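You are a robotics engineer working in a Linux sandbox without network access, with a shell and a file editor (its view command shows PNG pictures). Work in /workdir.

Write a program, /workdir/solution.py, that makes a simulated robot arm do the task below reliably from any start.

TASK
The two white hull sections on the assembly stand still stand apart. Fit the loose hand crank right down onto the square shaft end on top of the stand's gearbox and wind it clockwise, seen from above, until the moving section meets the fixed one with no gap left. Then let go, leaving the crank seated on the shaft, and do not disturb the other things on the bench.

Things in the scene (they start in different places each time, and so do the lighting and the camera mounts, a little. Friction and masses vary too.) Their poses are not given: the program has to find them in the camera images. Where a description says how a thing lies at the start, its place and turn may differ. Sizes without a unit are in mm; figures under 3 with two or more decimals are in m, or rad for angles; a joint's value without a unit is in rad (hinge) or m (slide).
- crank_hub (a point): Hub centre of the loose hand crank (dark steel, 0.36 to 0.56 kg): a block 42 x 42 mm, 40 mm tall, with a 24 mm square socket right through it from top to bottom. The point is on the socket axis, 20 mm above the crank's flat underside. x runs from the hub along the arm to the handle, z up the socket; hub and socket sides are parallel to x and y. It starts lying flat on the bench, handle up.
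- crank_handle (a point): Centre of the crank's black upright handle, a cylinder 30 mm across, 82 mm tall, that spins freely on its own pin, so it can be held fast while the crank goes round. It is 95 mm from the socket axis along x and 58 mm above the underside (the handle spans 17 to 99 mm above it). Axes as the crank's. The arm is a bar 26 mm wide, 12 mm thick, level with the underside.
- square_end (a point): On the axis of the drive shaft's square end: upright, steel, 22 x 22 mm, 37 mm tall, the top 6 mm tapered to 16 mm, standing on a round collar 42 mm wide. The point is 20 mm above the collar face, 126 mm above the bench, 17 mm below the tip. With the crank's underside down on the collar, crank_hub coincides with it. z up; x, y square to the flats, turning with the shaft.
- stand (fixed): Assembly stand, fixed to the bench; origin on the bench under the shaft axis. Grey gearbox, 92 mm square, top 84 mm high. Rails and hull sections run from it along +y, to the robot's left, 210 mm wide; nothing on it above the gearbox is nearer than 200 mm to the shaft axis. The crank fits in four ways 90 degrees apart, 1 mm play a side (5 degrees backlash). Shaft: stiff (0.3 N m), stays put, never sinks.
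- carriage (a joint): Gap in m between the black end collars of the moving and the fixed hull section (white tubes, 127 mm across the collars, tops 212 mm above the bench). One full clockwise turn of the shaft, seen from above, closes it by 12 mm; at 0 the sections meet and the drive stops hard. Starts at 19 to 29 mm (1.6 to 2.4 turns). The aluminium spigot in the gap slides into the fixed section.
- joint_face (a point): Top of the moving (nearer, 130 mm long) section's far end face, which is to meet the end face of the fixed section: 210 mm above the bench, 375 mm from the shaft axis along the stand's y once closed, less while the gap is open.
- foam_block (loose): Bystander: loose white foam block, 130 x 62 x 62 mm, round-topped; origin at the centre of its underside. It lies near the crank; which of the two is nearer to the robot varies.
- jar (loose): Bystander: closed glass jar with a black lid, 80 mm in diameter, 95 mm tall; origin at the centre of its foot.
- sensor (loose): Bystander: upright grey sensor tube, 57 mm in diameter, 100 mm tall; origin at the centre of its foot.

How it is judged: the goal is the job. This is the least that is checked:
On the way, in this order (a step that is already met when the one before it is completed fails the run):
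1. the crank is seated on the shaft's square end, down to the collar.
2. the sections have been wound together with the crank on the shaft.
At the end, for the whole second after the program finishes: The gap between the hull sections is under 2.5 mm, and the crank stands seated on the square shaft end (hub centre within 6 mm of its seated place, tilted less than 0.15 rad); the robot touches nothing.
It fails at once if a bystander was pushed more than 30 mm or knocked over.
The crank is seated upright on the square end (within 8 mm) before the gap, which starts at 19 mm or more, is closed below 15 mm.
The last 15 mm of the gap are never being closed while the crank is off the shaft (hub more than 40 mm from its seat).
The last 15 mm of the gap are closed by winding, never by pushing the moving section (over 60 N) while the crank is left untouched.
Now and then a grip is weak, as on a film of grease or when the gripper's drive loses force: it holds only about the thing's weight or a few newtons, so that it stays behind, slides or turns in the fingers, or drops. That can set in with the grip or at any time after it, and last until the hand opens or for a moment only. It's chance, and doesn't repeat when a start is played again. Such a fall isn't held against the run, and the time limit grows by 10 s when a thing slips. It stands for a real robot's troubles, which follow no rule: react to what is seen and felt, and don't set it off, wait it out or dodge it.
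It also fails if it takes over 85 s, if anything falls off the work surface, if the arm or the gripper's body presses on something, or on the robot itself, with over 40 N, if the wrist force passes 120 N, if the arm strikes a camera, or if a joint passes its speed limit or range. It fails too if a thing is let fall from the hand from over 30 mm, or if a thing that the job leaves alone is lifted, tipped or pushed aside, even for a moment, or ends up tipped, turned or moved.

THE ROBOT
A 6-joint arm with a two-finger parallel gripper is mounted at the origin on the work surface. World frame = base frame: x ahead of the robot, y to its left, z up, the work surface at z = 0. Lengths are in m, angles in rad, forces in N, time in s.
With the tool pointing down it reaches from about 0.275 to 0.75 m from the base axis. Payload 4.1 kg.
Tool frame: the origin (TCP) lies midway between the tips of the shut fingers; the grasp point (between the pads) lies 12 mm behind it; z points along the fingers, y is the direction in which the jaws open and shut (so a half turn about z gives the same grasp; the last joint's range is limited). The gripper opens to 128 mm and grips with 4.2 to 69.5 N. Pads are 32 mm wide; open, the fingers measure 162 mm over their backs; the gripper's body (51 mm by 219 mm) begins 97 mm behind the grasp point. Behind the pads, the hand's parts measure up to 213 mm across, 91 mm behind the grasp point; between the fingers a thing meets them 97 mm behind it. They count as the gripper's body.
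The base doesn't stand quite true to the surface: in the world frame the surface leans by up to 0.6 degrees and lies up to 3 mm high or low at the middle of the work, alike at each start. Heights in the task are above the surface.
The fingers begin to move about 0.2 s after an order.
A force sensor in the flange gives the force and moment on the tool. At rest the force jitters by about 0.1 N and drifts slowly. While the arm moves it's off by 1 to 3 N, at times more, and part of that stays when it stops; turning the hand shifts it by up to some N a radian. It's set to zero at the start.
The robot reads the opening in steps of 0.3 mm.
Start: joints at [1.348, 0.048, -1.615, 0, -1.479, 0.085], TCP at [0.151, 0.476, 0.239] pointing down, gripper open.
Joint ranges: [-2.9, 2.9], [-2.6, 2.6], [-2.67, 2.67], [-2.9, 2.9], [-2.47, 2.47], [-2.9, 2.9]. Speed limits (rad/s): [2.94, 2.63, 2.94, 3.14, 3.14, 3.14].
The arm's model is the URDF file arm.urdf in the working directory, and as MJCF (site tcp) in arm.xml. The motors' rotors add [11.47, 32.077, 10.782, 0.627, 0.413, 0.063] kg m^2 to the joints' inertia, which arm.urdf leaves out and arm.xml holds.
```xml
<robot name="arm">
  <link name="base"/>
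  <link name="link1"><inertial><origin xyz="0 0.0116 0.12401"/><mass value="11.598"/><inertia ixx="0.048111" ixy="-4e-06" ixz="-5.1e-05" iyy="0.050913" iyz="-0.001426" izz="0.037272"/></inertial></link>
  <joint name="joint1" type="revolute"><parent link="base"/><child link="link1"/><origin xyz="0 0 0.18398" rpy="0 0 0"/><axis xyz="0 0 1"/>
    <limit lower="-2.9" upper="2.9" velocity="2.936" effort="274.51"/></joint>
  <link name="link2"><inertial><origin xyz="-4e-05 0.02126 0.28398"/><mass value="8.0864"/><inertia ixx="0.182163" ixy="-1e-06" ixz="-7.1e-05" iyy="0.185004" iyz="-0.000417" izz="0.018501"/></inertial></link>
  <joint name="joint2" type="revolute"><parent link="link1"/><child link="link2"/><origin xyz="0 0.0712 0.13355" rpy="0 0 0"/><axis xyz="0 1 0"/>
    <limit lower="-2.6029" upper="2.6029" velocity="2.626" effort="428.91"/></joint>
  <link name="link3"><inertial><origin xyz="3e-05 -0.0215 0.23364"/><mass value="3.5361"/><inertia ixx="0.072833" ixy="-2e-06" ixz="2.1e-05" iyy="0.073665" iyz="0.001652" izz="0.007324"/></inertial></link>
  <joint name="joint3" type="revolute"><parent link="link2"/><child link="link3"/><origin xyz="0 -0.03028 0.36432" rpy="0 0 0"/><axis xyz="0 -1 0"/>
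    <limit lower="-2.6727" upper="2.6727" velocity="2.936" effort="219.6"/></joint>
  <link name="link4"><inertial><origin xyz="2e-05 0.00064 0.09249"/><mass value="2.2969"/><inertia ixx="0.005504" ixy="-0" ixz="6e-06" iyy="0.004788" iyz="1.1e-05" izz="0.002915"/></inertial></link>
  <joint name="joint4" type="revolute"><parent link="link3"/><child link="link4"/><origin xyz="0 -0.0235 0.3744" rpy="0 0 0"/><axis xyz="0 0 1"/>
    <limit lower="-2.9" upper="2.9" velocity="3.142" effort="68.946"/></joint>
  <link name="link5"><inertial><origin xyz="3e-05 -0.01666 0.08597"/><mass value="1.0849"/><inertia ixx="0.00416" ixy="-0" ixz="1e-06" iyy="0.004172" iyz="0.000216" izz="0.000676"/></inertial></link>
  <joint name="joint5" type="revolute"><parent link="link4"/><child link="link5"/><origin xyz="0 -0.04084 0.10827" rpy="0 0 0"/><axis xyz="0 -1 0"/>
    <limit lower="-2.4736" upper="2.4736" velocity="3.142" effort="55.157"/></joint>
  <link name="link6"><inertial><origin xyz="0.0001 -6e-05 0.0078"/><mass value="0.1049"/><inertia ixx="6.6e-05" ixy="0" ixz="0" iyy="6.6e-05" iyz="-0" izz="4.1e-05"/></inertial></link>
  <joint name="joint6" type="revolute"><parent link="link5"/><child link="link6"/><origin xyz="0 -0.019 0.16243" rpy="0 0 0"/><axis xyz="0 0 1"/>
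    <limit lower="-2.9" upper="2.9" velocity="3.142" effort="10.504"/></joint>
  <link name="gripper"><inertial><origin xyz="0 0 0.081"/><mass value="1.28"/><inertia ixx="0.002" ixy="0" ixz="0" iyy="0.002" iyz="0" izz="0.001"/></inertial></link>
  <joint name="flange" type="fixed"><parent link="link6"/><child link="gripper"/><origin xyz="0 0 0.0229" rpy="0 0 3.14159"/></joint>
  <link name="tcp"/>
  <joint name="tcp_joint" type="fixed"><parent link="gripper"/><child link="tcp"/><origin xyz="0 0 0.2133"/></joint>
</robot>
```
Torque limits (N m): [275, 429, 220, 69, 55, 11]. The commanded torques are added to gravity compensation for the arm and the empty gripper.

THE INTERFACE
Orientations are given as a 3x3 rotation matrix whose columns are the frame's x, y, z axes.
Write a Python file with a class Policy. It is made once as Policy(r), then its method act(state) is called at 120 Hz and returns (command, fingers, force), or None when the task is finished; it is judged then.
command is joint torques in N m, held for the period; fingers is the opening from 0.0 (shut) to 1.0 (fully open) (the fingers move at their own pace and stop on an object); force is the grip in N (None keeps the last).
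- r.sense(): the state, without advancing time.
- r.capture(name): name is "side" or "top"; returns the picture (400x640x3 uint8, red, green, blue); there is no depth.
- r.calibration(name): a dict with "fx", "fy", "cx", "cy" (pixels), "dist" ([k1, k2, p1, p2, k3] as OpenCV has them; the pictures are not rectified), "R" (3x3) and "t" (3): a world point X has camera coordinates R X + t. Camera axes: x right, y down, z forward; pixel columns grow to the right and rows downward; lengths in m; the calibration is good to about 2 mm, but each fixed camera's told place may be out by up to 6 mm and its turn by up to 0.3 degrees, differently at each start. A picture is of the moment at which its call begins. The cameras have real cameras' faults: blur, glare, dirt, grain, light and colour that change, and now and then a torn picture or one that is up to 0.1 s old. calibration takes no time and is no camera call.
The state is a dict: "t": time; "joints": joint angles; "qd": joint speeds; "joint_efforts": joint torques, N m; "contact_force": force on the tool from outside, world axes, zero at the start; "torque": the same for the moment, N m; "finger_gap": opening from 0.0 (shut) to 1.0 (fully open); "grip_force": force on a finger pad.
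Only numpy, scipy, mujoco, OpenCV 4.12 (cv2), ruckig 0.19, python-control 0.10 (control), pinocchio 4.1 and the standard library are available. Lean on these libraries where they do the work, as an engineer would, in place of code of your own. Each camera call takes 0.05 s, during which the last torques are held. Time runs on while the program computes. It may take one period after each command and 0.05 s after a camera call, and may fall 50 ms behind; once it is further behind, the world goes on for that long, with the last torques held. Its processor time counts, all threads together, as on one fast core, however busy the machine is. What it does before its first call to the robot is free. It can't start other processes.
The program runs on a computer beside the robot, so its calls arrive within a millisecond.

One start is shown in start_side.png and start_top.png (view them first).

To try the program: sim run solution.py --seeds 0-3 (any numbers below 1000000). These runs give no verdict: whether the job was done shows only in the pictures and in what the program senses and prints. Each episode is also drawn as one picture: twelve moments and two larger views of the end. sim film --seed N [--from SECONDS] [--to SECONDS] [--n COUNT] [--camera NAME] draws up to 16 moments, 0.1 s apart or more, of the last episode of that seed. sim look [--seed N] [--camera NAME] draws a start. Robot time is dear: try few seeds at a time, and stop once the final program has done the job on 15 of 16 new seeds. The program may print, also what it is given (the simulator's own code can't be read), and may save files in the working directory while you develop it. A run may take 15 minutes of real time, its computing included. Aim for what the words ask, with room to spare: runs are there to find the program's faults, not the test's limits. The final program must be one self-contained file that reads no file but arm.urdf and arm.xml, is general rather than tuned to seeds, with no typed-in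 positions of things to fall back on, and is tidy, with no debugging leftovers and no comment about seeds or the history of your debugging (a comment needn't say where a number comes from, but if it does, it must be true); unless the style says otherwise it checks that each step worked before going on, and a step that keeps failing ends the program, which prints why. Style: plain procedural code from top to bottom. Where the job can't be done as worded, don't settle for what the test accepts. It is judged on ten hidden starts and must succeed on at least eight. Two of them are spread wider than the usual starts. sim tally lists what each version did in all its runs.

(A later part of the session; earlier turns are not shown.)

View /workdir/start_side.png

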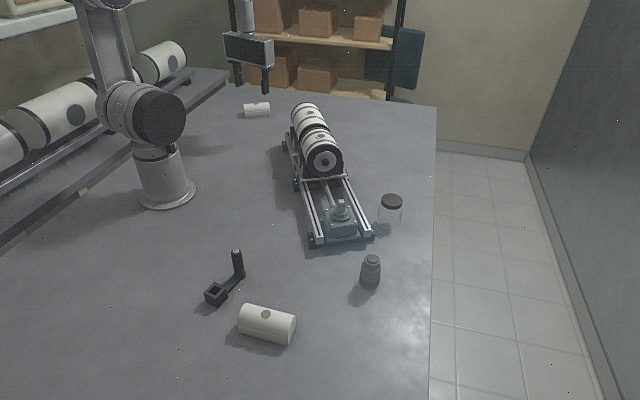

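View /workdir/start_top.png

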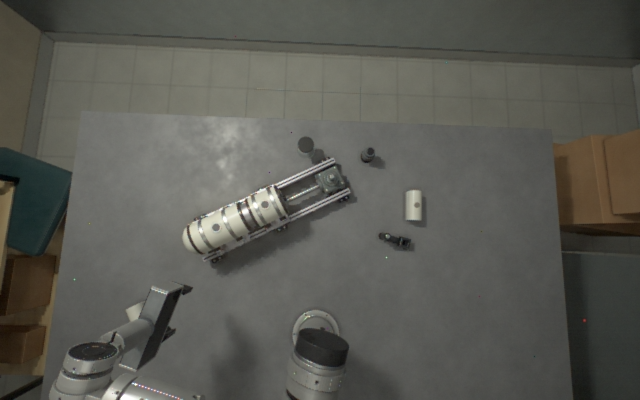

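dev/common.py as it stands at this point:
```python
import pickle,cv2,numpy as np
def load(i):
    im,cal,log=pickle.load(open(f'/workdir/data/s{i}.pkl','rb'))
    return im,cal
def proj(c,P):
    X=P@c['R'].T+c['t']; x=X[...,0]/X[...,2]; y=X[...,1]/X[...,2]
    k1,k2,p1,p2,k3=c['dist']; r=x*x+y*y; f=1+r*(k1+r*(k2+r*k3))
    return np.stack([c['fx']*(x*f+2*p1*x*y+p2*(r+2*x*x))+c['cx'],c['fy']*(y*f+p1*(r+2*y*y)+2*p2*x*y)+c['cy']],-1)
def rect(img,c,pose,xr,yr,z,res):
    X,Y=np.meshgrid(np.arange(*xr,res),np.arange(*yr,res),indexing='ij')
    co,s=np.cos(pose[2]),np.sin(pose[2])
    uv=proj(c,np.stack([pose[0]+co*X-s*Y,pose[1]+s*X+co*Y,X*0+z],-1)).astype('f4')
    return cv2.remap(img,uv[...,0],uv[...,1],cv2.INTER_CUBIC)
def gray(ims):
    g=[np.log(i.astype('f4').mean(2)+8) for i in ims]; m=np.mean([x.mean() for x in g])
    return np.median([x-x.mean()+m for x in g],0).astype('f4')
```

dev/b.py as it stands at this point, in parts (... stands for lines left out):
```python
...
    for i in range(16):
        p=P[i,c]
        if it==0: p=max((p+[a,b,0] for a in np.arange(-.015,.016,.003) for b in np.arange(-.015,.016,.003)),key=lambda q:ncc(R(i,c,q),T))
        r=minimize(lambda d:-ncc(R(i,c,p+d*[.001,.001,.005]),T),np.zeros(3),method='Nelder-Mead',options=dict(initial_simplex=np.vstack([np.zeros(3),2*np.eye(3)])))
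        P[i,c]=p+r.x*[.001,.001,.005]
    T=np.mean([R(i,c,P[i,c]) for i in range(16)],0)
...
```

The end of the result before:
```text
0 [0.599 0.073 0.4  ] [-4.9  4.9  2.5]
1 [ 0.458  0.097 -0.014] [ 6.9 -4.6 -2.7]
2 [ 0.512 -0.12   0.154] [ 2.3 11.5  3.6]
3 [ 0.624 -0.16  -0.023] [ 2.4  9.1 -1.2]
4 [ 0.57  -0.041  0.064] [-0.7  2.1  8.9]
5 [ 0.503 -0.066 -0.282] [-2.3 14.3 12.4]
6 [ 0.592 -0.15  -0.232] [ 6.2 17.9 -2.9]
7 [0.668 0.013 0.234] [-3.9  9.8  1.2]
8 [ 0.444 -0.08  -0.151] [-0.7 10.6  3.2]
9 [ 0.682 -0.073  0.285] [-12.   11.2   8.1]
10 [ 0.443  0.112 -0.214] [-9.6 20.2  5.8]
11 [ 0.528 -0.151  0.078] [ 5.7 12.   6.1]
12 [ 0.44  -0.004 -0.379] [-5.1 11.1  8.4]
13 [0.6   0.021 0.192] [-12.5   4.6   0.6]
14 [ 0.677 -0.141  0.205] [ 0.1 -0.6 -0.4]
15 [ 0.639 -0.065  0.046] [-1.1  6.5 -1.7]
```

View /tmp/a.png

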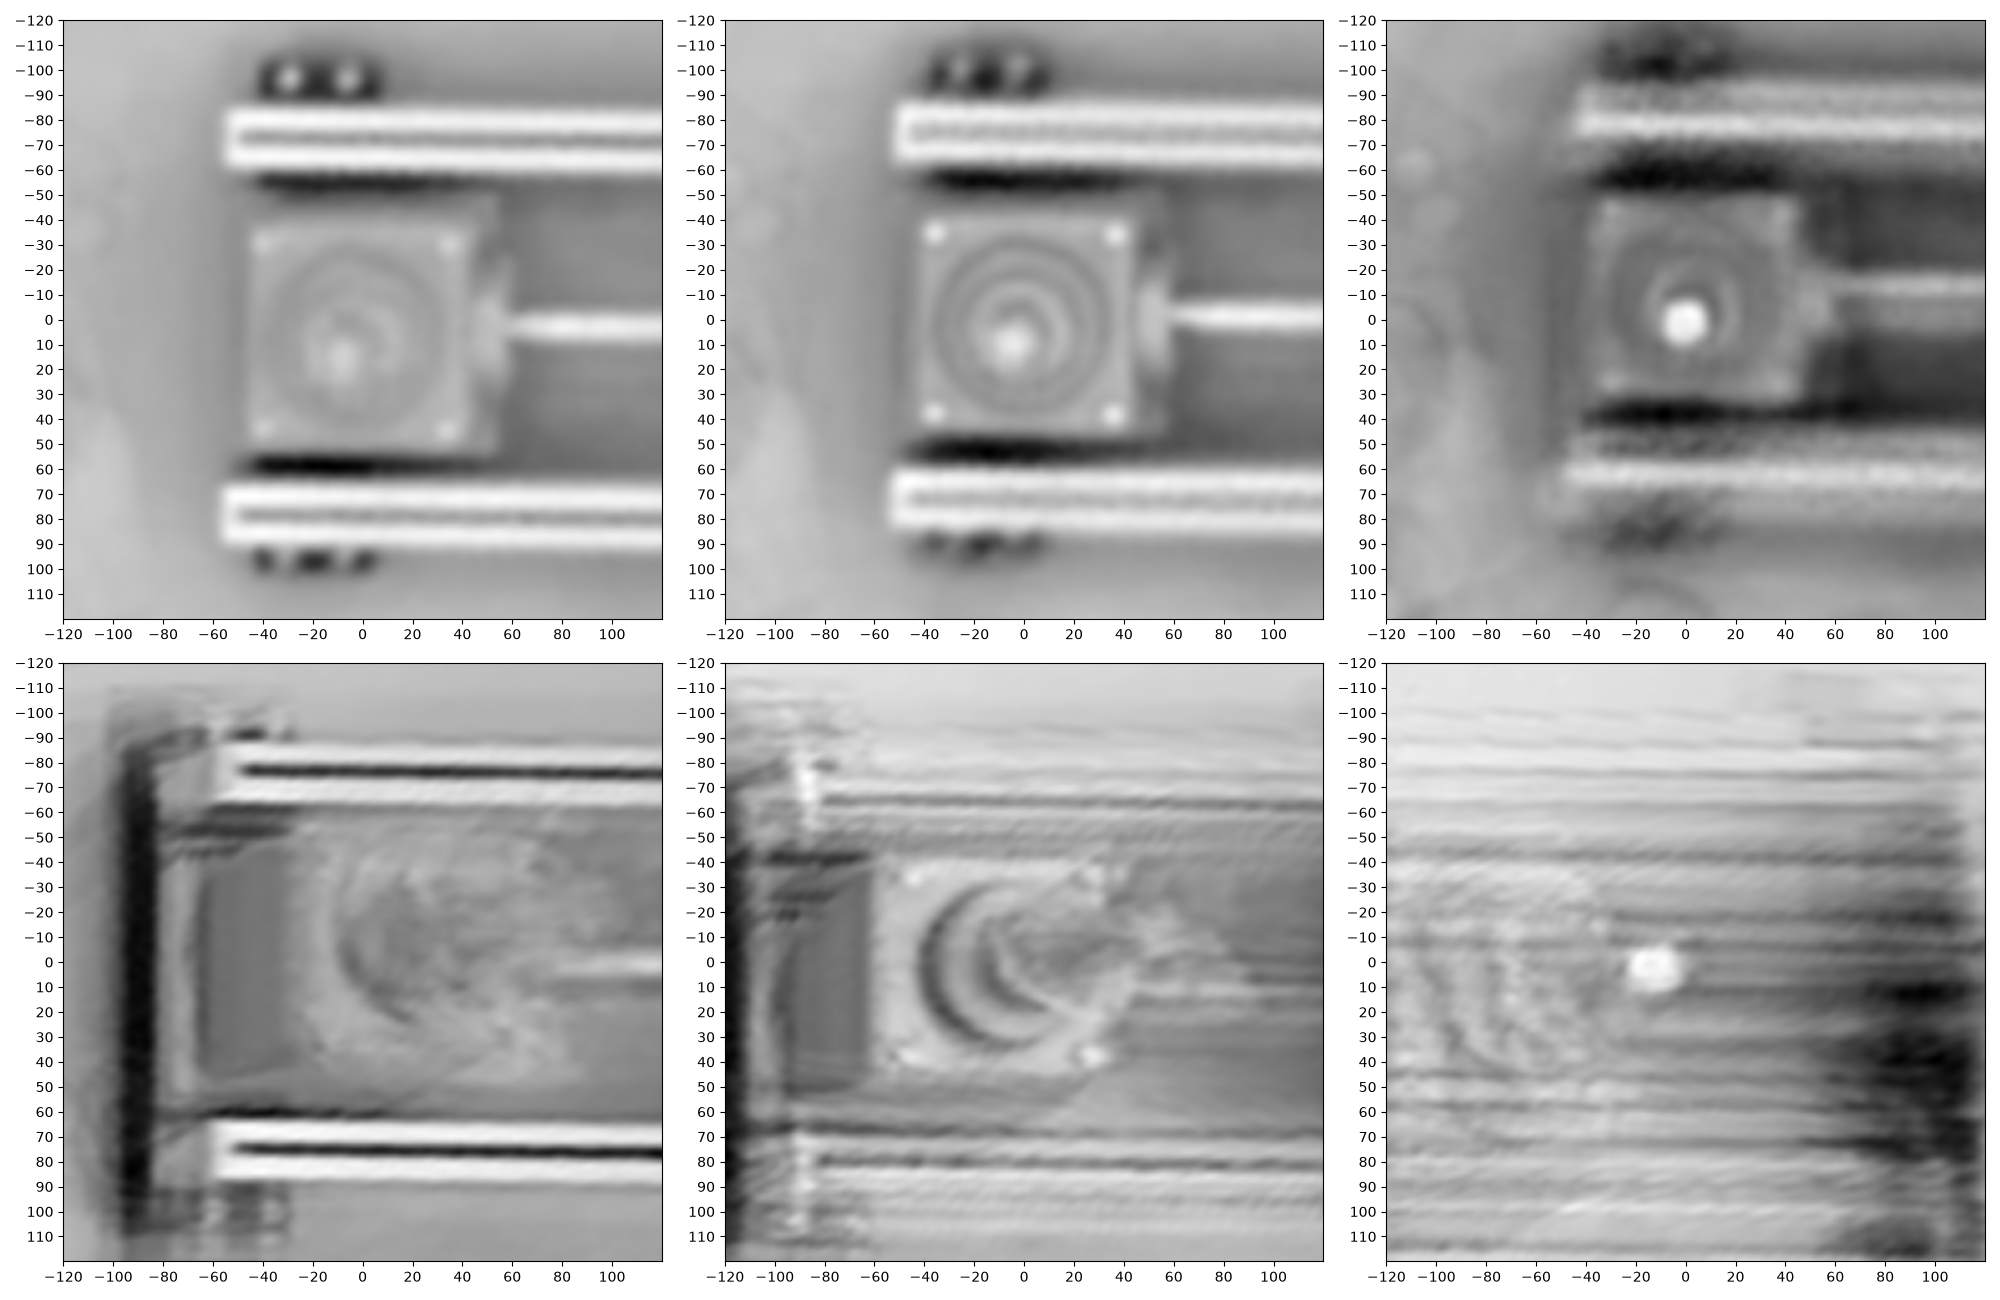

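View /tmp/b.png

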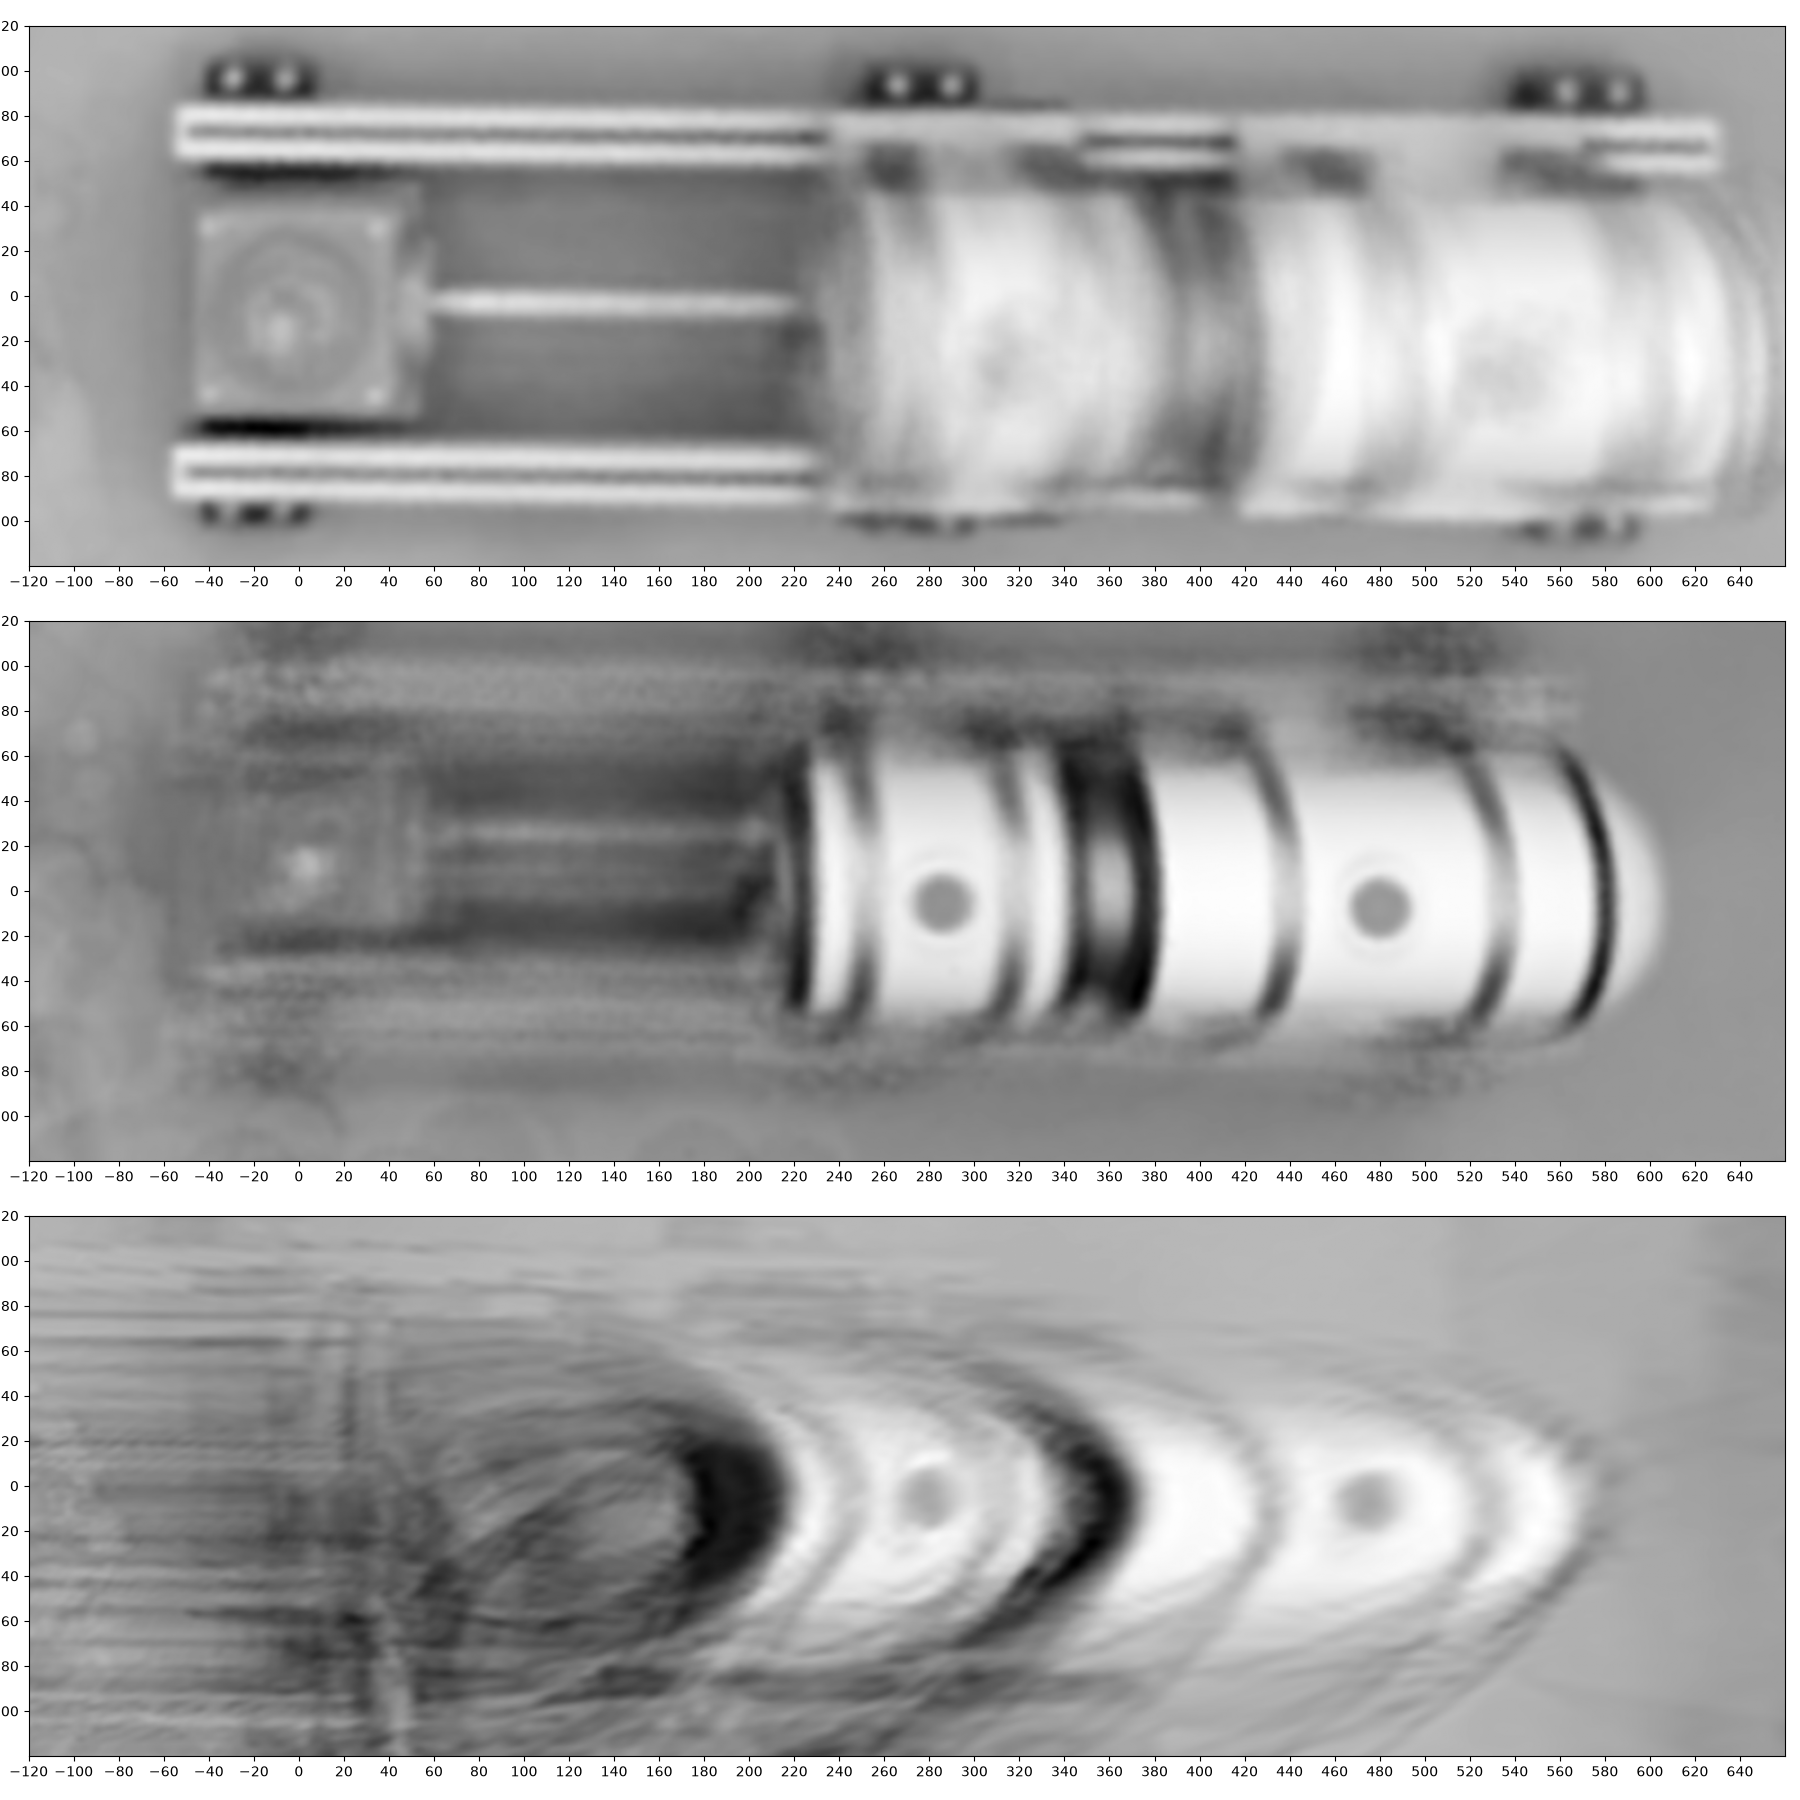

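```bash
cd /workdir/dev; cat > vis.py <<'E'
import cv2
import numpy as np
from scipy.ndimage import map_coordinates, maximum_filter
from scipy.optimize import minimize

cv2.setNumThreads(1)
CAMERAS = ("top", "side")
X, Y, Z = np.eye(3)
MM = 1e-3
HANDLE_R = 0.095
GRID = 0.004
AREA = ((0.16, 0.96), (-0.66, 0.34))


def rot_z(a):
    return np.array([[np.cos(a), -np.sin(a), 0], [np.sin(a), np.cos(a), 0], [0, 0, 1]])


def wrap(a, period=2 * np.pi):
    return (a + period / 2) % period - period / 2


def to_world(pose, points):
    return points @ rot_z(pose[2]).T + [pose[0], pose[1], 0]


def to_local(pose, points):
    return (points - np.array([pose[0], pose[1], 0])) @ rot_z(pose[2])


def project(cal, points):
    p = points @ cal["R"].T + cal["t"]
    x, y = p[..., 0] / p[..., 2], p[..., 1] / p[..., 2]
    k1, k2, p1, p2, k3 = cal["dist"]
    r2 = x * x + y * y
    radial = 1 + r2 * (k1 + r2 * (k2 + r2 * k3))
    u = x * radial + 2 * p1 * x * y + p2 * (r2 + 2 * x * x)
    v = y * radial + p1 * (r2 + 2 * y * y) + 2 * p2 * x * y
    return (cal["fx"] * u + cal["cx"]).astype("f4"), (cal["fy"] * v + cal["cy"]).astype("f4")


def make_view(frames, cal):
    logs = [cv2.GaussianBlur(np.log(cv2.cvtColor(f, cv2.COLOR_RGB2GRAY).astype("f4") + 8), (0, 0), 0.5) for f in frames]
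    grey = np.sort([g - g.mean() for g in logs], axis=0)[1:-1].mean(axis=0)
    small = cv2.resize(grey, None, fx=0.5, fy=0.5, interpolation=cv2.INTER_AREA)
    bench = cv2.medianBlur(np.clip(small * 50 + 128, 0, 255).astype("u1"), 27)
    relief = grey - cv2.resize((bench.astype("f4") - 128) / 50, grey.shape[::-1])
    return dict(cal=dict(cal), eye=-cal["R"].T @ cal["t"], grey=grey, relief=np.tanh(relief / 0.35))


def lattice(xs, ys, zs, weight):
    return np.array([[x * MM, y * MM, z * MM, weight] for x in xs for y in ys for z in zs])


def ring(radius, z, weight, n=12):
    a = np.arange(n) * 2 * np.pi / n
    return np.c_[radius * MM * np.cos(a), radius * MM * np.sin(a), np.full(n, z * MM), np.full(n, weight)]


STAND_SPOTS = np.vstack([
    lattice([-80, -70, 70, 80], range(-45, 200, 20), [58], 1),
    lattice([-95, -55, 55, 95], range(-45, 200, 20), [58], -1),
    lattice([-30, 0, 30], [400, 415, 460, 505, 555], [207], 2),
    lattice([-30, -15, 0, 15, 30], [378, 580], [207], -2),
    lattice([-100, -90, -80, -70, 70, 80, 90, 100], [-70], [58], -1)])
FOAM_SPOTS = np.vstack([
    lattice(range(-56, 57, 16), [-22, 0, 22], [48], 1),
    lattice(range(-56, 57, 16), [-44, 44], [31], -0.7),
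    lattice([-78, 78], [-20, -7, 7, 20], [45], -0.7)])
CRANK_SPOTS = np.vstack([
    lattice([-14, 0, 14], [-14, 0, 14], [8, 30], -1),
    lattice([35, 50, 65, 80, 95], [-6, 6], [4], -1),
    lattice([89, 101], [-6, 6], [24, 42, 60, 78], -1)])
JAR_SPOTS = np.vstack([ring(32, 92, -1), ring(16, 92, -1), ring(52, 92, 1.5, 16)])
SENSOR_SPOTS = np.vstack([ring(18, 10, -1), ring(18, 45, -1), ring(10, 90, -1)])


def scan(view, spots, yaws, feature=None):
    xs, ys = (np.arange(lo, hi, GRID) for lo, hi in AREA)
    pad = int(np.hypot(spots[:, 0], spots[:, 1]).max() / GRID) + 2
    gx, gy = np.meshgrid(xs[0] + GRID * np.arange(-pad, len(xs) + pad), ys[0] + GRID * np.arange(-pad, len(ys) + pad), indexing="ij")
    planes = {z: cv2.remap(view["relief"], *project(view["cal"], np.dstack([gx, gy, np.full_like(gx, z)])), cv2.INTER_LINEAR)
              for z in set(spots[:, 2])}
    score = np.zeros((len(yaws), len(xs), len(ys)), "f4")
    for layer, yaw in zip(score, yaws):
        cells = np.rint(spots[:, :2] @ rot_z(yaw)[:2, :2].T / GRID).astype(int) + pad
        for (i, j), z, weight in zip(cells, spots[:, 2], spots[:, 3]):
            cv2.scaleAdd(planes[z][i:i + len(xs), j:j + len(ys)], weight, layer, layer)
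    return score / np.abs(spots[:, 3]).sum()


def peaks(score, yaws, count, allowed=None):
    if allowed is not None:
        score = np.where(allowed, score, -9)
    found = []
    for _ in range(count):
        k, i, j = np.unravel_index(score.argmax(), score.shape)
        found.append(np.array([AREA[0][0] + i * GRID, AREA[1][0] + j * GRID, yaws[k]]))
        score[np.abs(wrap(yaws - yaws[k])) < 0.6, max(i - 6, 0):i + 7, max(j - 6, 0):j + 7] = -9
    return found


def line(a, b, bright=(0, 0, 0), step=5):
    a, b = np.array(a, float), np.array(b, float)
    length = np.linalg.norm(b - a)
    n = max(round(length / step), 2)
    at = a + np.outer((np.arange(n) + 0.5) / n, b - a)
    return np.hstack([at * MM, np.tile((b - a) / length, (n, 1)), np.tile(bright, (n, 1))])


def circle(centre, radius, outward=0, n=16):
    a = np.arange(n) * 2 * np.pi / n
    radial = np.c_[np.cos(a), np.sin(a), np.zeros(n)]
    return np.hstack([(centre + radius * radial) * MM, np.cross(Z, radial), outward * radial])


def square(half, z, outward=0):
    corners = [rot_z(k * np.pi / 2) for k in range(4)]
    return np.vstack([line(c @ [half, -half, z], c @ [half, half, z], outward * c[:, 0]) for c in corners])


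def flanks(centre, radius, z0, z1, eye):
    across = np.cross(Z, eye - np.array([*centre, 0]) * MM)
    across /= np.linalg.norm(across)
    return np.vstack([line([*centre, z0] + s * radius * across, [*centre, z1] + s * radius * across, s * across) for s in (-1, 1)])


RZ=58; RY=-54; RW=12.5; RX=75; GB=44; DY=480; DZ=210; BY=-43
def stand_edges(eye):
    edges = [square(GB, 84)[:, :], circle([0, 0, 143], 9, -1), circle([0, DY, DZ], 13, 1)]
    for s in (-1, 1):
        edges += [line([s * RX - RW, RY, RZ], [s * RX + RW, RY, RZ], Y, 2)]
        for t in (-1, 1):
            edges += [line([s * RX + t * RW, -50, RZ], [s * RX + t * RW, 190, RZ], -t * X, 16),
                      line([s * RX + t * 3, -45, RZ], [s * RX + t * 3, 190, RZ], t * X, 16),
                      circle([s * 36, t * 36, 86], 4, -1, 6)]
    return np.vstack(edges)


def inside_crank(p):
    x, y, z = np.moveaxis(p / MM, -1, 0)
    hub = (np.maximum(abs(x), abs(y)) < 21) & (z < 40)
    arm = (x > 0) & (x < 95) & (abs(y) < 13) & (z < 12)
    handle = (np.hypot(x - 95, y) < 15) & (z < 97)
    return (hub | arm | handle) & (z > 0)


def crank_edges(eye):
    edges = [square(21, 40), square(21, 0), flanks((95, 0), 15, 15, 92, eye), circle([95, 0, 95], 13.5), circle([95, 0, 0], 16)]
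    edges += [line([s * 21, t * 21, 0], [s * 21, t * 21, 40]) for s in (-1, 1) for t in (-1, 1)]
    edges += [line([21, s * 13, z], [85, s * 13, z]) for s in (-1, 1) for z in (0, 12)]
    edges = np.vstack(edges)
    ray = eye - edges[:, :3]
    ray /= np.linalg.norm(ray, axis=1, keepdims=True)
    across = np.cross(ray, edges[:, 3:6])
    across /= np.linalg.norm(across, axis=1, keepdims=True)
    depth = np.arange(-0.12, 0.12, 0.002)[:, None, None]
    left, right = (inside_crank(edges[:, :3] + s * 0.002 * across + depth * ray).any(axis=0) for s in (1, -1))
    edges[:, 6:] = across * np.where(left, -1, 1)[:, None]
    return np.vstack([edges[left != right], square(12, 40, 1), circle([95, 0, 99], 9, -1, 12)])


def foam_edges(eye):
    ray = eye[1:] - [0, 0.031]
    ray /= np.linalg.norm(ray)
    edges = []
    for s in (-1, 1):
        out = s * np.array([0, ray[1], -ray[0]])
        rim = 31 * (Z + out) if out[2] > 0 else 31 * s * Y
        edges.append(line(rim - 63 * X, rim + 63 * X, -out, 8))
        if s * eye[0] > 0.065:
            edges.append(line([s * 65, -30, 0], [s * 65, 30, 0], -s * X))
        else:
            arc = [[s * 65, 31 * np.cos(a), 31 + 31 * np.sin(a)] for a in np.linspace(0.3, np.pi - 0.3, 7)]
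            edges += [line(a, b, -s * X) for a, b in zip(arc, arc[1:])]
    return np.vstack(edges + [circle([0, 0, 62], 12, 1)])


def edge_scorer(view, model, pose, width=0.8):
    eye = to_local(pose, view["eye"])
    edges = model(eye)
    ray = eye - edges[:, :3]
    across = np.cross(ray, edges[:, 3:6])
    across *= width * np.linalg.norm(ray, axis=1, keepdims=True) / view["cal"]["fx"] / np.linalg.norm(across, axis=1, keepdims=True)
    sign = np.sign(np.sum(across * edges[:, 6:], axis=1))
    pairs = np.array([edges[:, :3] + across, edges[:, :3] - across])

    def score(pose):
        a, b = map_coordinates(view["grey"], project(view["cal"], to_world(pose, pairs))[::-1], order=1)
        step = (a - b) / (np.abs(a - b) + 0.25)
        return np.mean(np.where(sign, sign * step, np.abs(step)))
    return score


def polish(score, pose, step):
    step = np.array(step)
    simplex = np.vstack([np.zeros(len(step)), np.eye(len(step))])
    best = minimize(lambda d: -score(pose + d * step), simplex[0], method="Nelder-Mead",
                    options=dict(initial_simplex=simplex, xatol=0.05, fatol=1e-3))
    return pose + best.x * step, -best.fun


def fit(view, model, pose, reach, turn):
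    score = edge_scorer(view, model, pose, 1.3)
    offsets = np.arange(-reach, reach + 1e-6, 0.003)
    pose = max((pose + [a, b, 0] for a in offsets for b in offsets), key=score)
    pose, _ = polish(score, pose, [0.002, 0.002, turn])
    return polish(edge_scorer(view, model, pose), pose, [0.001, 0.001, turn / 2])
E
cat > c.py <<'E'
import sys,time,pickle
from common import load
from vis import *
import vis
def draw(view,model,pose,half):
    e=model(to_local(pose,view['eye'])); u,v=project(view['cal'],to_world(pose,e[:,:3]))
    c=project(view['cal'],to_world(pose,np.array([0.04 if model==crank_edges else 0,0,.04])))
    u0,v0=int(c[0])-half,int(c[1])-half
    g=cv2.getRectSubPix(view['grey'],(2*half+1,2*half+1),(u0+half,v0+half)); g=cv2.normalize(g,None,0,255,cv2.NORM_MINMAX).astype('u1')
    k=240/(2*half+1); g=cv2.cvtColor(cv2.resize(g,(240,240),interpolation=cv2.INTER_CUBIC),cv2.COLOR_GRAY2BGR)
    for a,b in zip(u,v): cv2.circle(g,(int((a-u0+.5)*k),int((b-v0+.5)*k)),1,(0,0,255),-1)
    return g
if __name__=='__main__':
  P=pickle.load(open('P.pkl','rb')); tiles={'s':[],'c':[],'f':[]}; out={}
  for i in range(16):
    im,cal=load(i); t0=time.process_time()
    V={c:make_view(im[c],cal[c]) for c in CAMERAS}
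    yaws=np.arange(-.8,.8,.025)
    p=peaks(scan(V['top'],STAND_SPOTS,yaws),yaws,1)[0]
    st={}; st['top'],s1=fit(V['top'],stand_edges,p,.006,.01); st['side'],s2=fit(V['side'],stand_edges,st['top'],.021,.01)
    t1=time.process_time()
    for c in CAMERAS: tiles['s'].append(draw(V[c],stand_edges,st[c],35))
    print(i,'stand',st['top'].round(3),((st['top']-P[i,'top'])*1e3).round(1),((st['side']-P[i,'side'])*1e3).round(1),round(s1,2),round(s2,2),round(t1-t0,2))
    d=np.r_[(st['side']-st['top'])[:2],0]; V['side']['cal']['t']=cal['side']['t']+cal['side']['R']@d; V['side']['eye']-=d
    g=np.dstack(np.meshgrid(*(np.arange(lo,hi,GRID) for lo,hi in AREA),[0],indexing='ij')); l=to_local(st['top'],g)
    free=~((abs(l[...,0])<.11)&(l[...,1]>-.06))
    for key,spots,model,yaws,n in [('c',CRANK_SPOTS,crank_edges,np.arange(48)*np.pi/24,5),('f',FOAM_SPOTS,foam_edges,np.arange(24)*np.pi/24,1)]:
        t1=time.process_time()
        sc=sum(scan(V[c],spots,yaws) for c in CAMERAS)
        res=[]
        for p in peaks(sc,yaws,n,free):
            f={c:fit(V[c],model,p,.006,.05) for c in CAMERAS}; res.append(f)
        tot=[sum(x[1] for x in f.values()) for f in res]; f=res[np.argmax(tot)]
        print('    ',key,f['top'][0].round(3),((f['side'][0]-f['top'][0])*1e3).round(1),np.round(tot,2),round(time.process_time()-t1,2))
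        for c in CAMERAS: tiles[key].append(draw(V[c],model,f[c][0],22 if c=='top' else 36))
  for k,t in tiles.items(): cv2.imwrite(f'/tmp/{k}.png',np.vstack([np.hstack(t[i*8:i*8+8]) for i in range(4)]))
E
python c.py
```

View /tmp/c.png

View /tmp/f.png

View /tmp/s.png

```text
0 stand [0.6   0.074 0.387] [  0.9   0.4 -13.2] [ -0.6  -5.2 -10. ] 0.37 0.59 2.02
     c [ 0.537 -0.305  4.049] [  2.7  -0.8 -28.4] [0.36 0.72 1.13 0.27 0.38] 1.31
     f [ 0.665 -0.351  0.242] [  0.6  -5.  -32.7] [0.76] 0.25
1 stand [ 0.461  0.097 -0.027] [  2.9   0.1 -12.4] [ 3.3 -8.9 -9.5] 0.46 0.47 1.18
     c [ 0.598 -0.273  3.303] [  18.4  -16.2 -270.8] [0.54 0.51 0.5  0.43 0.51] 1.07
     f [ 0.438 -0.233  3.094] [ 1.8 -0.1 12.1] [0.82] 0.21
2 stand [ 0.514 -0.121  0.144] [ 2.5 -0.4 -9.7] [  3.5 -10.2  -7.3] 0.51 0.62 0.49
     c [ 0.34  -0.315  1.064] [1.7 1.6 1.6] [1.2  0.35 0.59 0.9  0.42] 1.0
     f [ 0.593 -0.246  0.435] [ 0.4  0.8 -5.3] [1.06] 0.21
3 stand [ 0.626 -0.16  -0.034] [  1.4  -0.  -11.2] [  1.4 -12.2 -10.3] 0.48 0.55 0.67
     c [ 0.572 -0.39   3.772] [1.4 4.6 2. ] [1.25 0.65 1.25 0.47 0.46] 1.15
     f [ 0.408 -0.288  0.155] [1.6 4.  2.4] [0.85] 0.25
4 stand [ 0.572 -0.041  0.05 ] [  1.6   0.3 -14.2] [  1.5 -11.6 -15.5] 0.5 0.43 0.58
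     c [ 0.523 -0.301  2.868] [  2.9  -2.1 -24.5] [1.2  0.52 0.57 0.57 0.54] 0.93
     f [ 0.349 -0.299  3.041] [ 0.7  3.9 85.9] [0.62] 0.14
5 stand [ 0.504 -0.067 -0.292] [  1.5  -1.3 -10. ] [  1.5 -14.5  -6.5] 0.49 0.38 0.62
     c [ 0.414 -0.249  1.338] [ 0.6 -1.7 20.9] [1.08 0.97 0.74 0.5  0.36] 0.97
     f [ 0.6   -0.273  3.158] [   5.    10.6 -218.9] [0.66] 0.18
6 stand [ 0.594 -0.151 -0.246] [  1.7  -0.5 -14.5] [  0.1 -16.   -8.6] 0.5 0.49 0.45
     c [ 0.438 -0.31   0.647] [0.5 1.5 5.7] [1.13 0.57 0.89 0.38 1.14] 0.71
     f [ 0.639 -0.327  0.233] [-0.1  1.8 16.5] [0.95] 0.14
7 stand [0.669 0.013 0.229] [ 0.6 -0.2 -5.3] [ 2.1 -9.2 -4.1] 0.53 0.47 0.39
     c [ 0.58  -0.17   4.351] [  13.    -5.5 -169.1] [0.91 0.87 0.54 0.51 0.53] 0.74
     f [ 0.422 -0.27   2.752] [ -1.6   1.8 -26.5] [0.97] 0.18
8 stand [ 0.446 -0.082 -0.16 ] [ 2.5 -1.7 -8.2] [  2.2 -17.3  -9.3] 0.52 0.48 0.6
     c [ 0.396 -0.409  0.689] [2.7 3.9 9.2] [1.31 0.67 0.5  0.66 0.66] 0.75
     f [ 0.552 -0.271  3.173] [  0.8   5.5 -36.3] [0.93] 0.21
9 stand [ 0.683 -0.073  0.273] [  1.   -0.2 -12.1] [  2.3 -13.2 -11.8] 0.46 0.56 0.48
     c [ 0.539 -0.204  3.984] [  24.2  -32.4 -437.6] [0.83 0.55 0.53 0.31 0.3 ] 0.84
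     f [ 0.6   -0.32   2.648] [ 2.8 -0.7 -1.6] [0.83] 0.13
10 stand [ 0.445  0.112 -0.231] [  2.5  -0.1 -17.1] [  3.6 -11.5  -6.5] 0.53 0.37 0.63
     c [ 0.411 -0.429  1.481] [ 5.6 -6.1 48.2] [0.52 0.35 0.36 0.37 0.85] 1.1
     f [ 0.617 -0.324  0.065] [ 4.  -6.2  2.4] [0.82] 0.25
11 stand [ 0.53  -0.152  0.066] [  2.1  -0.7 -12.8] [  2.3 -13.1 -10.5] 0.4 0.49 0.69
     c [ 0.395 -0.287  4.725] [0.1 0.3 0.9] [1.02 0.5  0.75 0.5  1.02] 1.25
     f [ 0.575 -0.319  2.999] [  0.5   3.3 -16.7] [0.72] 0.24
12 stand [ 0.441 -0.007 -0.39 ] [  1.7  -2.4 -11.7] [  3.7  -5.  -13.1] 0.52 0.28 0.68
     c [ 0.549 -0.287  4.634] [  2.6 -14.5  -5. ] [1.18 0.62 0.72 0.3  0.54] 1.12
     f [ 0.433 -0.306  3.032] [ 1.6 14.4 44.4] [0.59] 0.24
13 stand [0.602 0.021 0.182] [  1.4   0.1 -10. ] [ 2.1 -7.8 -3.6] 0.48 0.61 0.71
     c [ 0.598 -0.14   0.049] [ 0.3 -1.9 17.6] [1.01 0.43 0.39 0.6  0.47] 1.08
     f [ 0.452 -0.269  0.227] [-1.3 -1.7 49.9] [0.77] 0.27
14 stand [ 0.678 -0.142  0.196] [ 1.4 -0.7 -9. ] [  2.6 -14.6  -4.8] 0.5 0.5 0.56
     c [ 0.412 -0.446  1.037] [ 3.4  2.1 -7.4] [1.12 0.62 0.63 0.69 0.61] 1.05
     f [ 0.6   -0.328  2.951] [ 0.1  6.9 68.5] [0.61] 0.17
15 stand [ 0.641 -0.065  0.035] [  1.1  -0.3 -11.6] [  2.6 -13.3  -6.7] 0.56 0.38 0.58
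     c [ 0.493 -0.276  2.398] [ -1.2   0.9 -38.4] [1.15 0.54 0.63 0.92 1.15] 1.04
     f [ 0.63  -0.276  0.423] [ -1.4   4.3 -29.4] [0.91] 0.21
```

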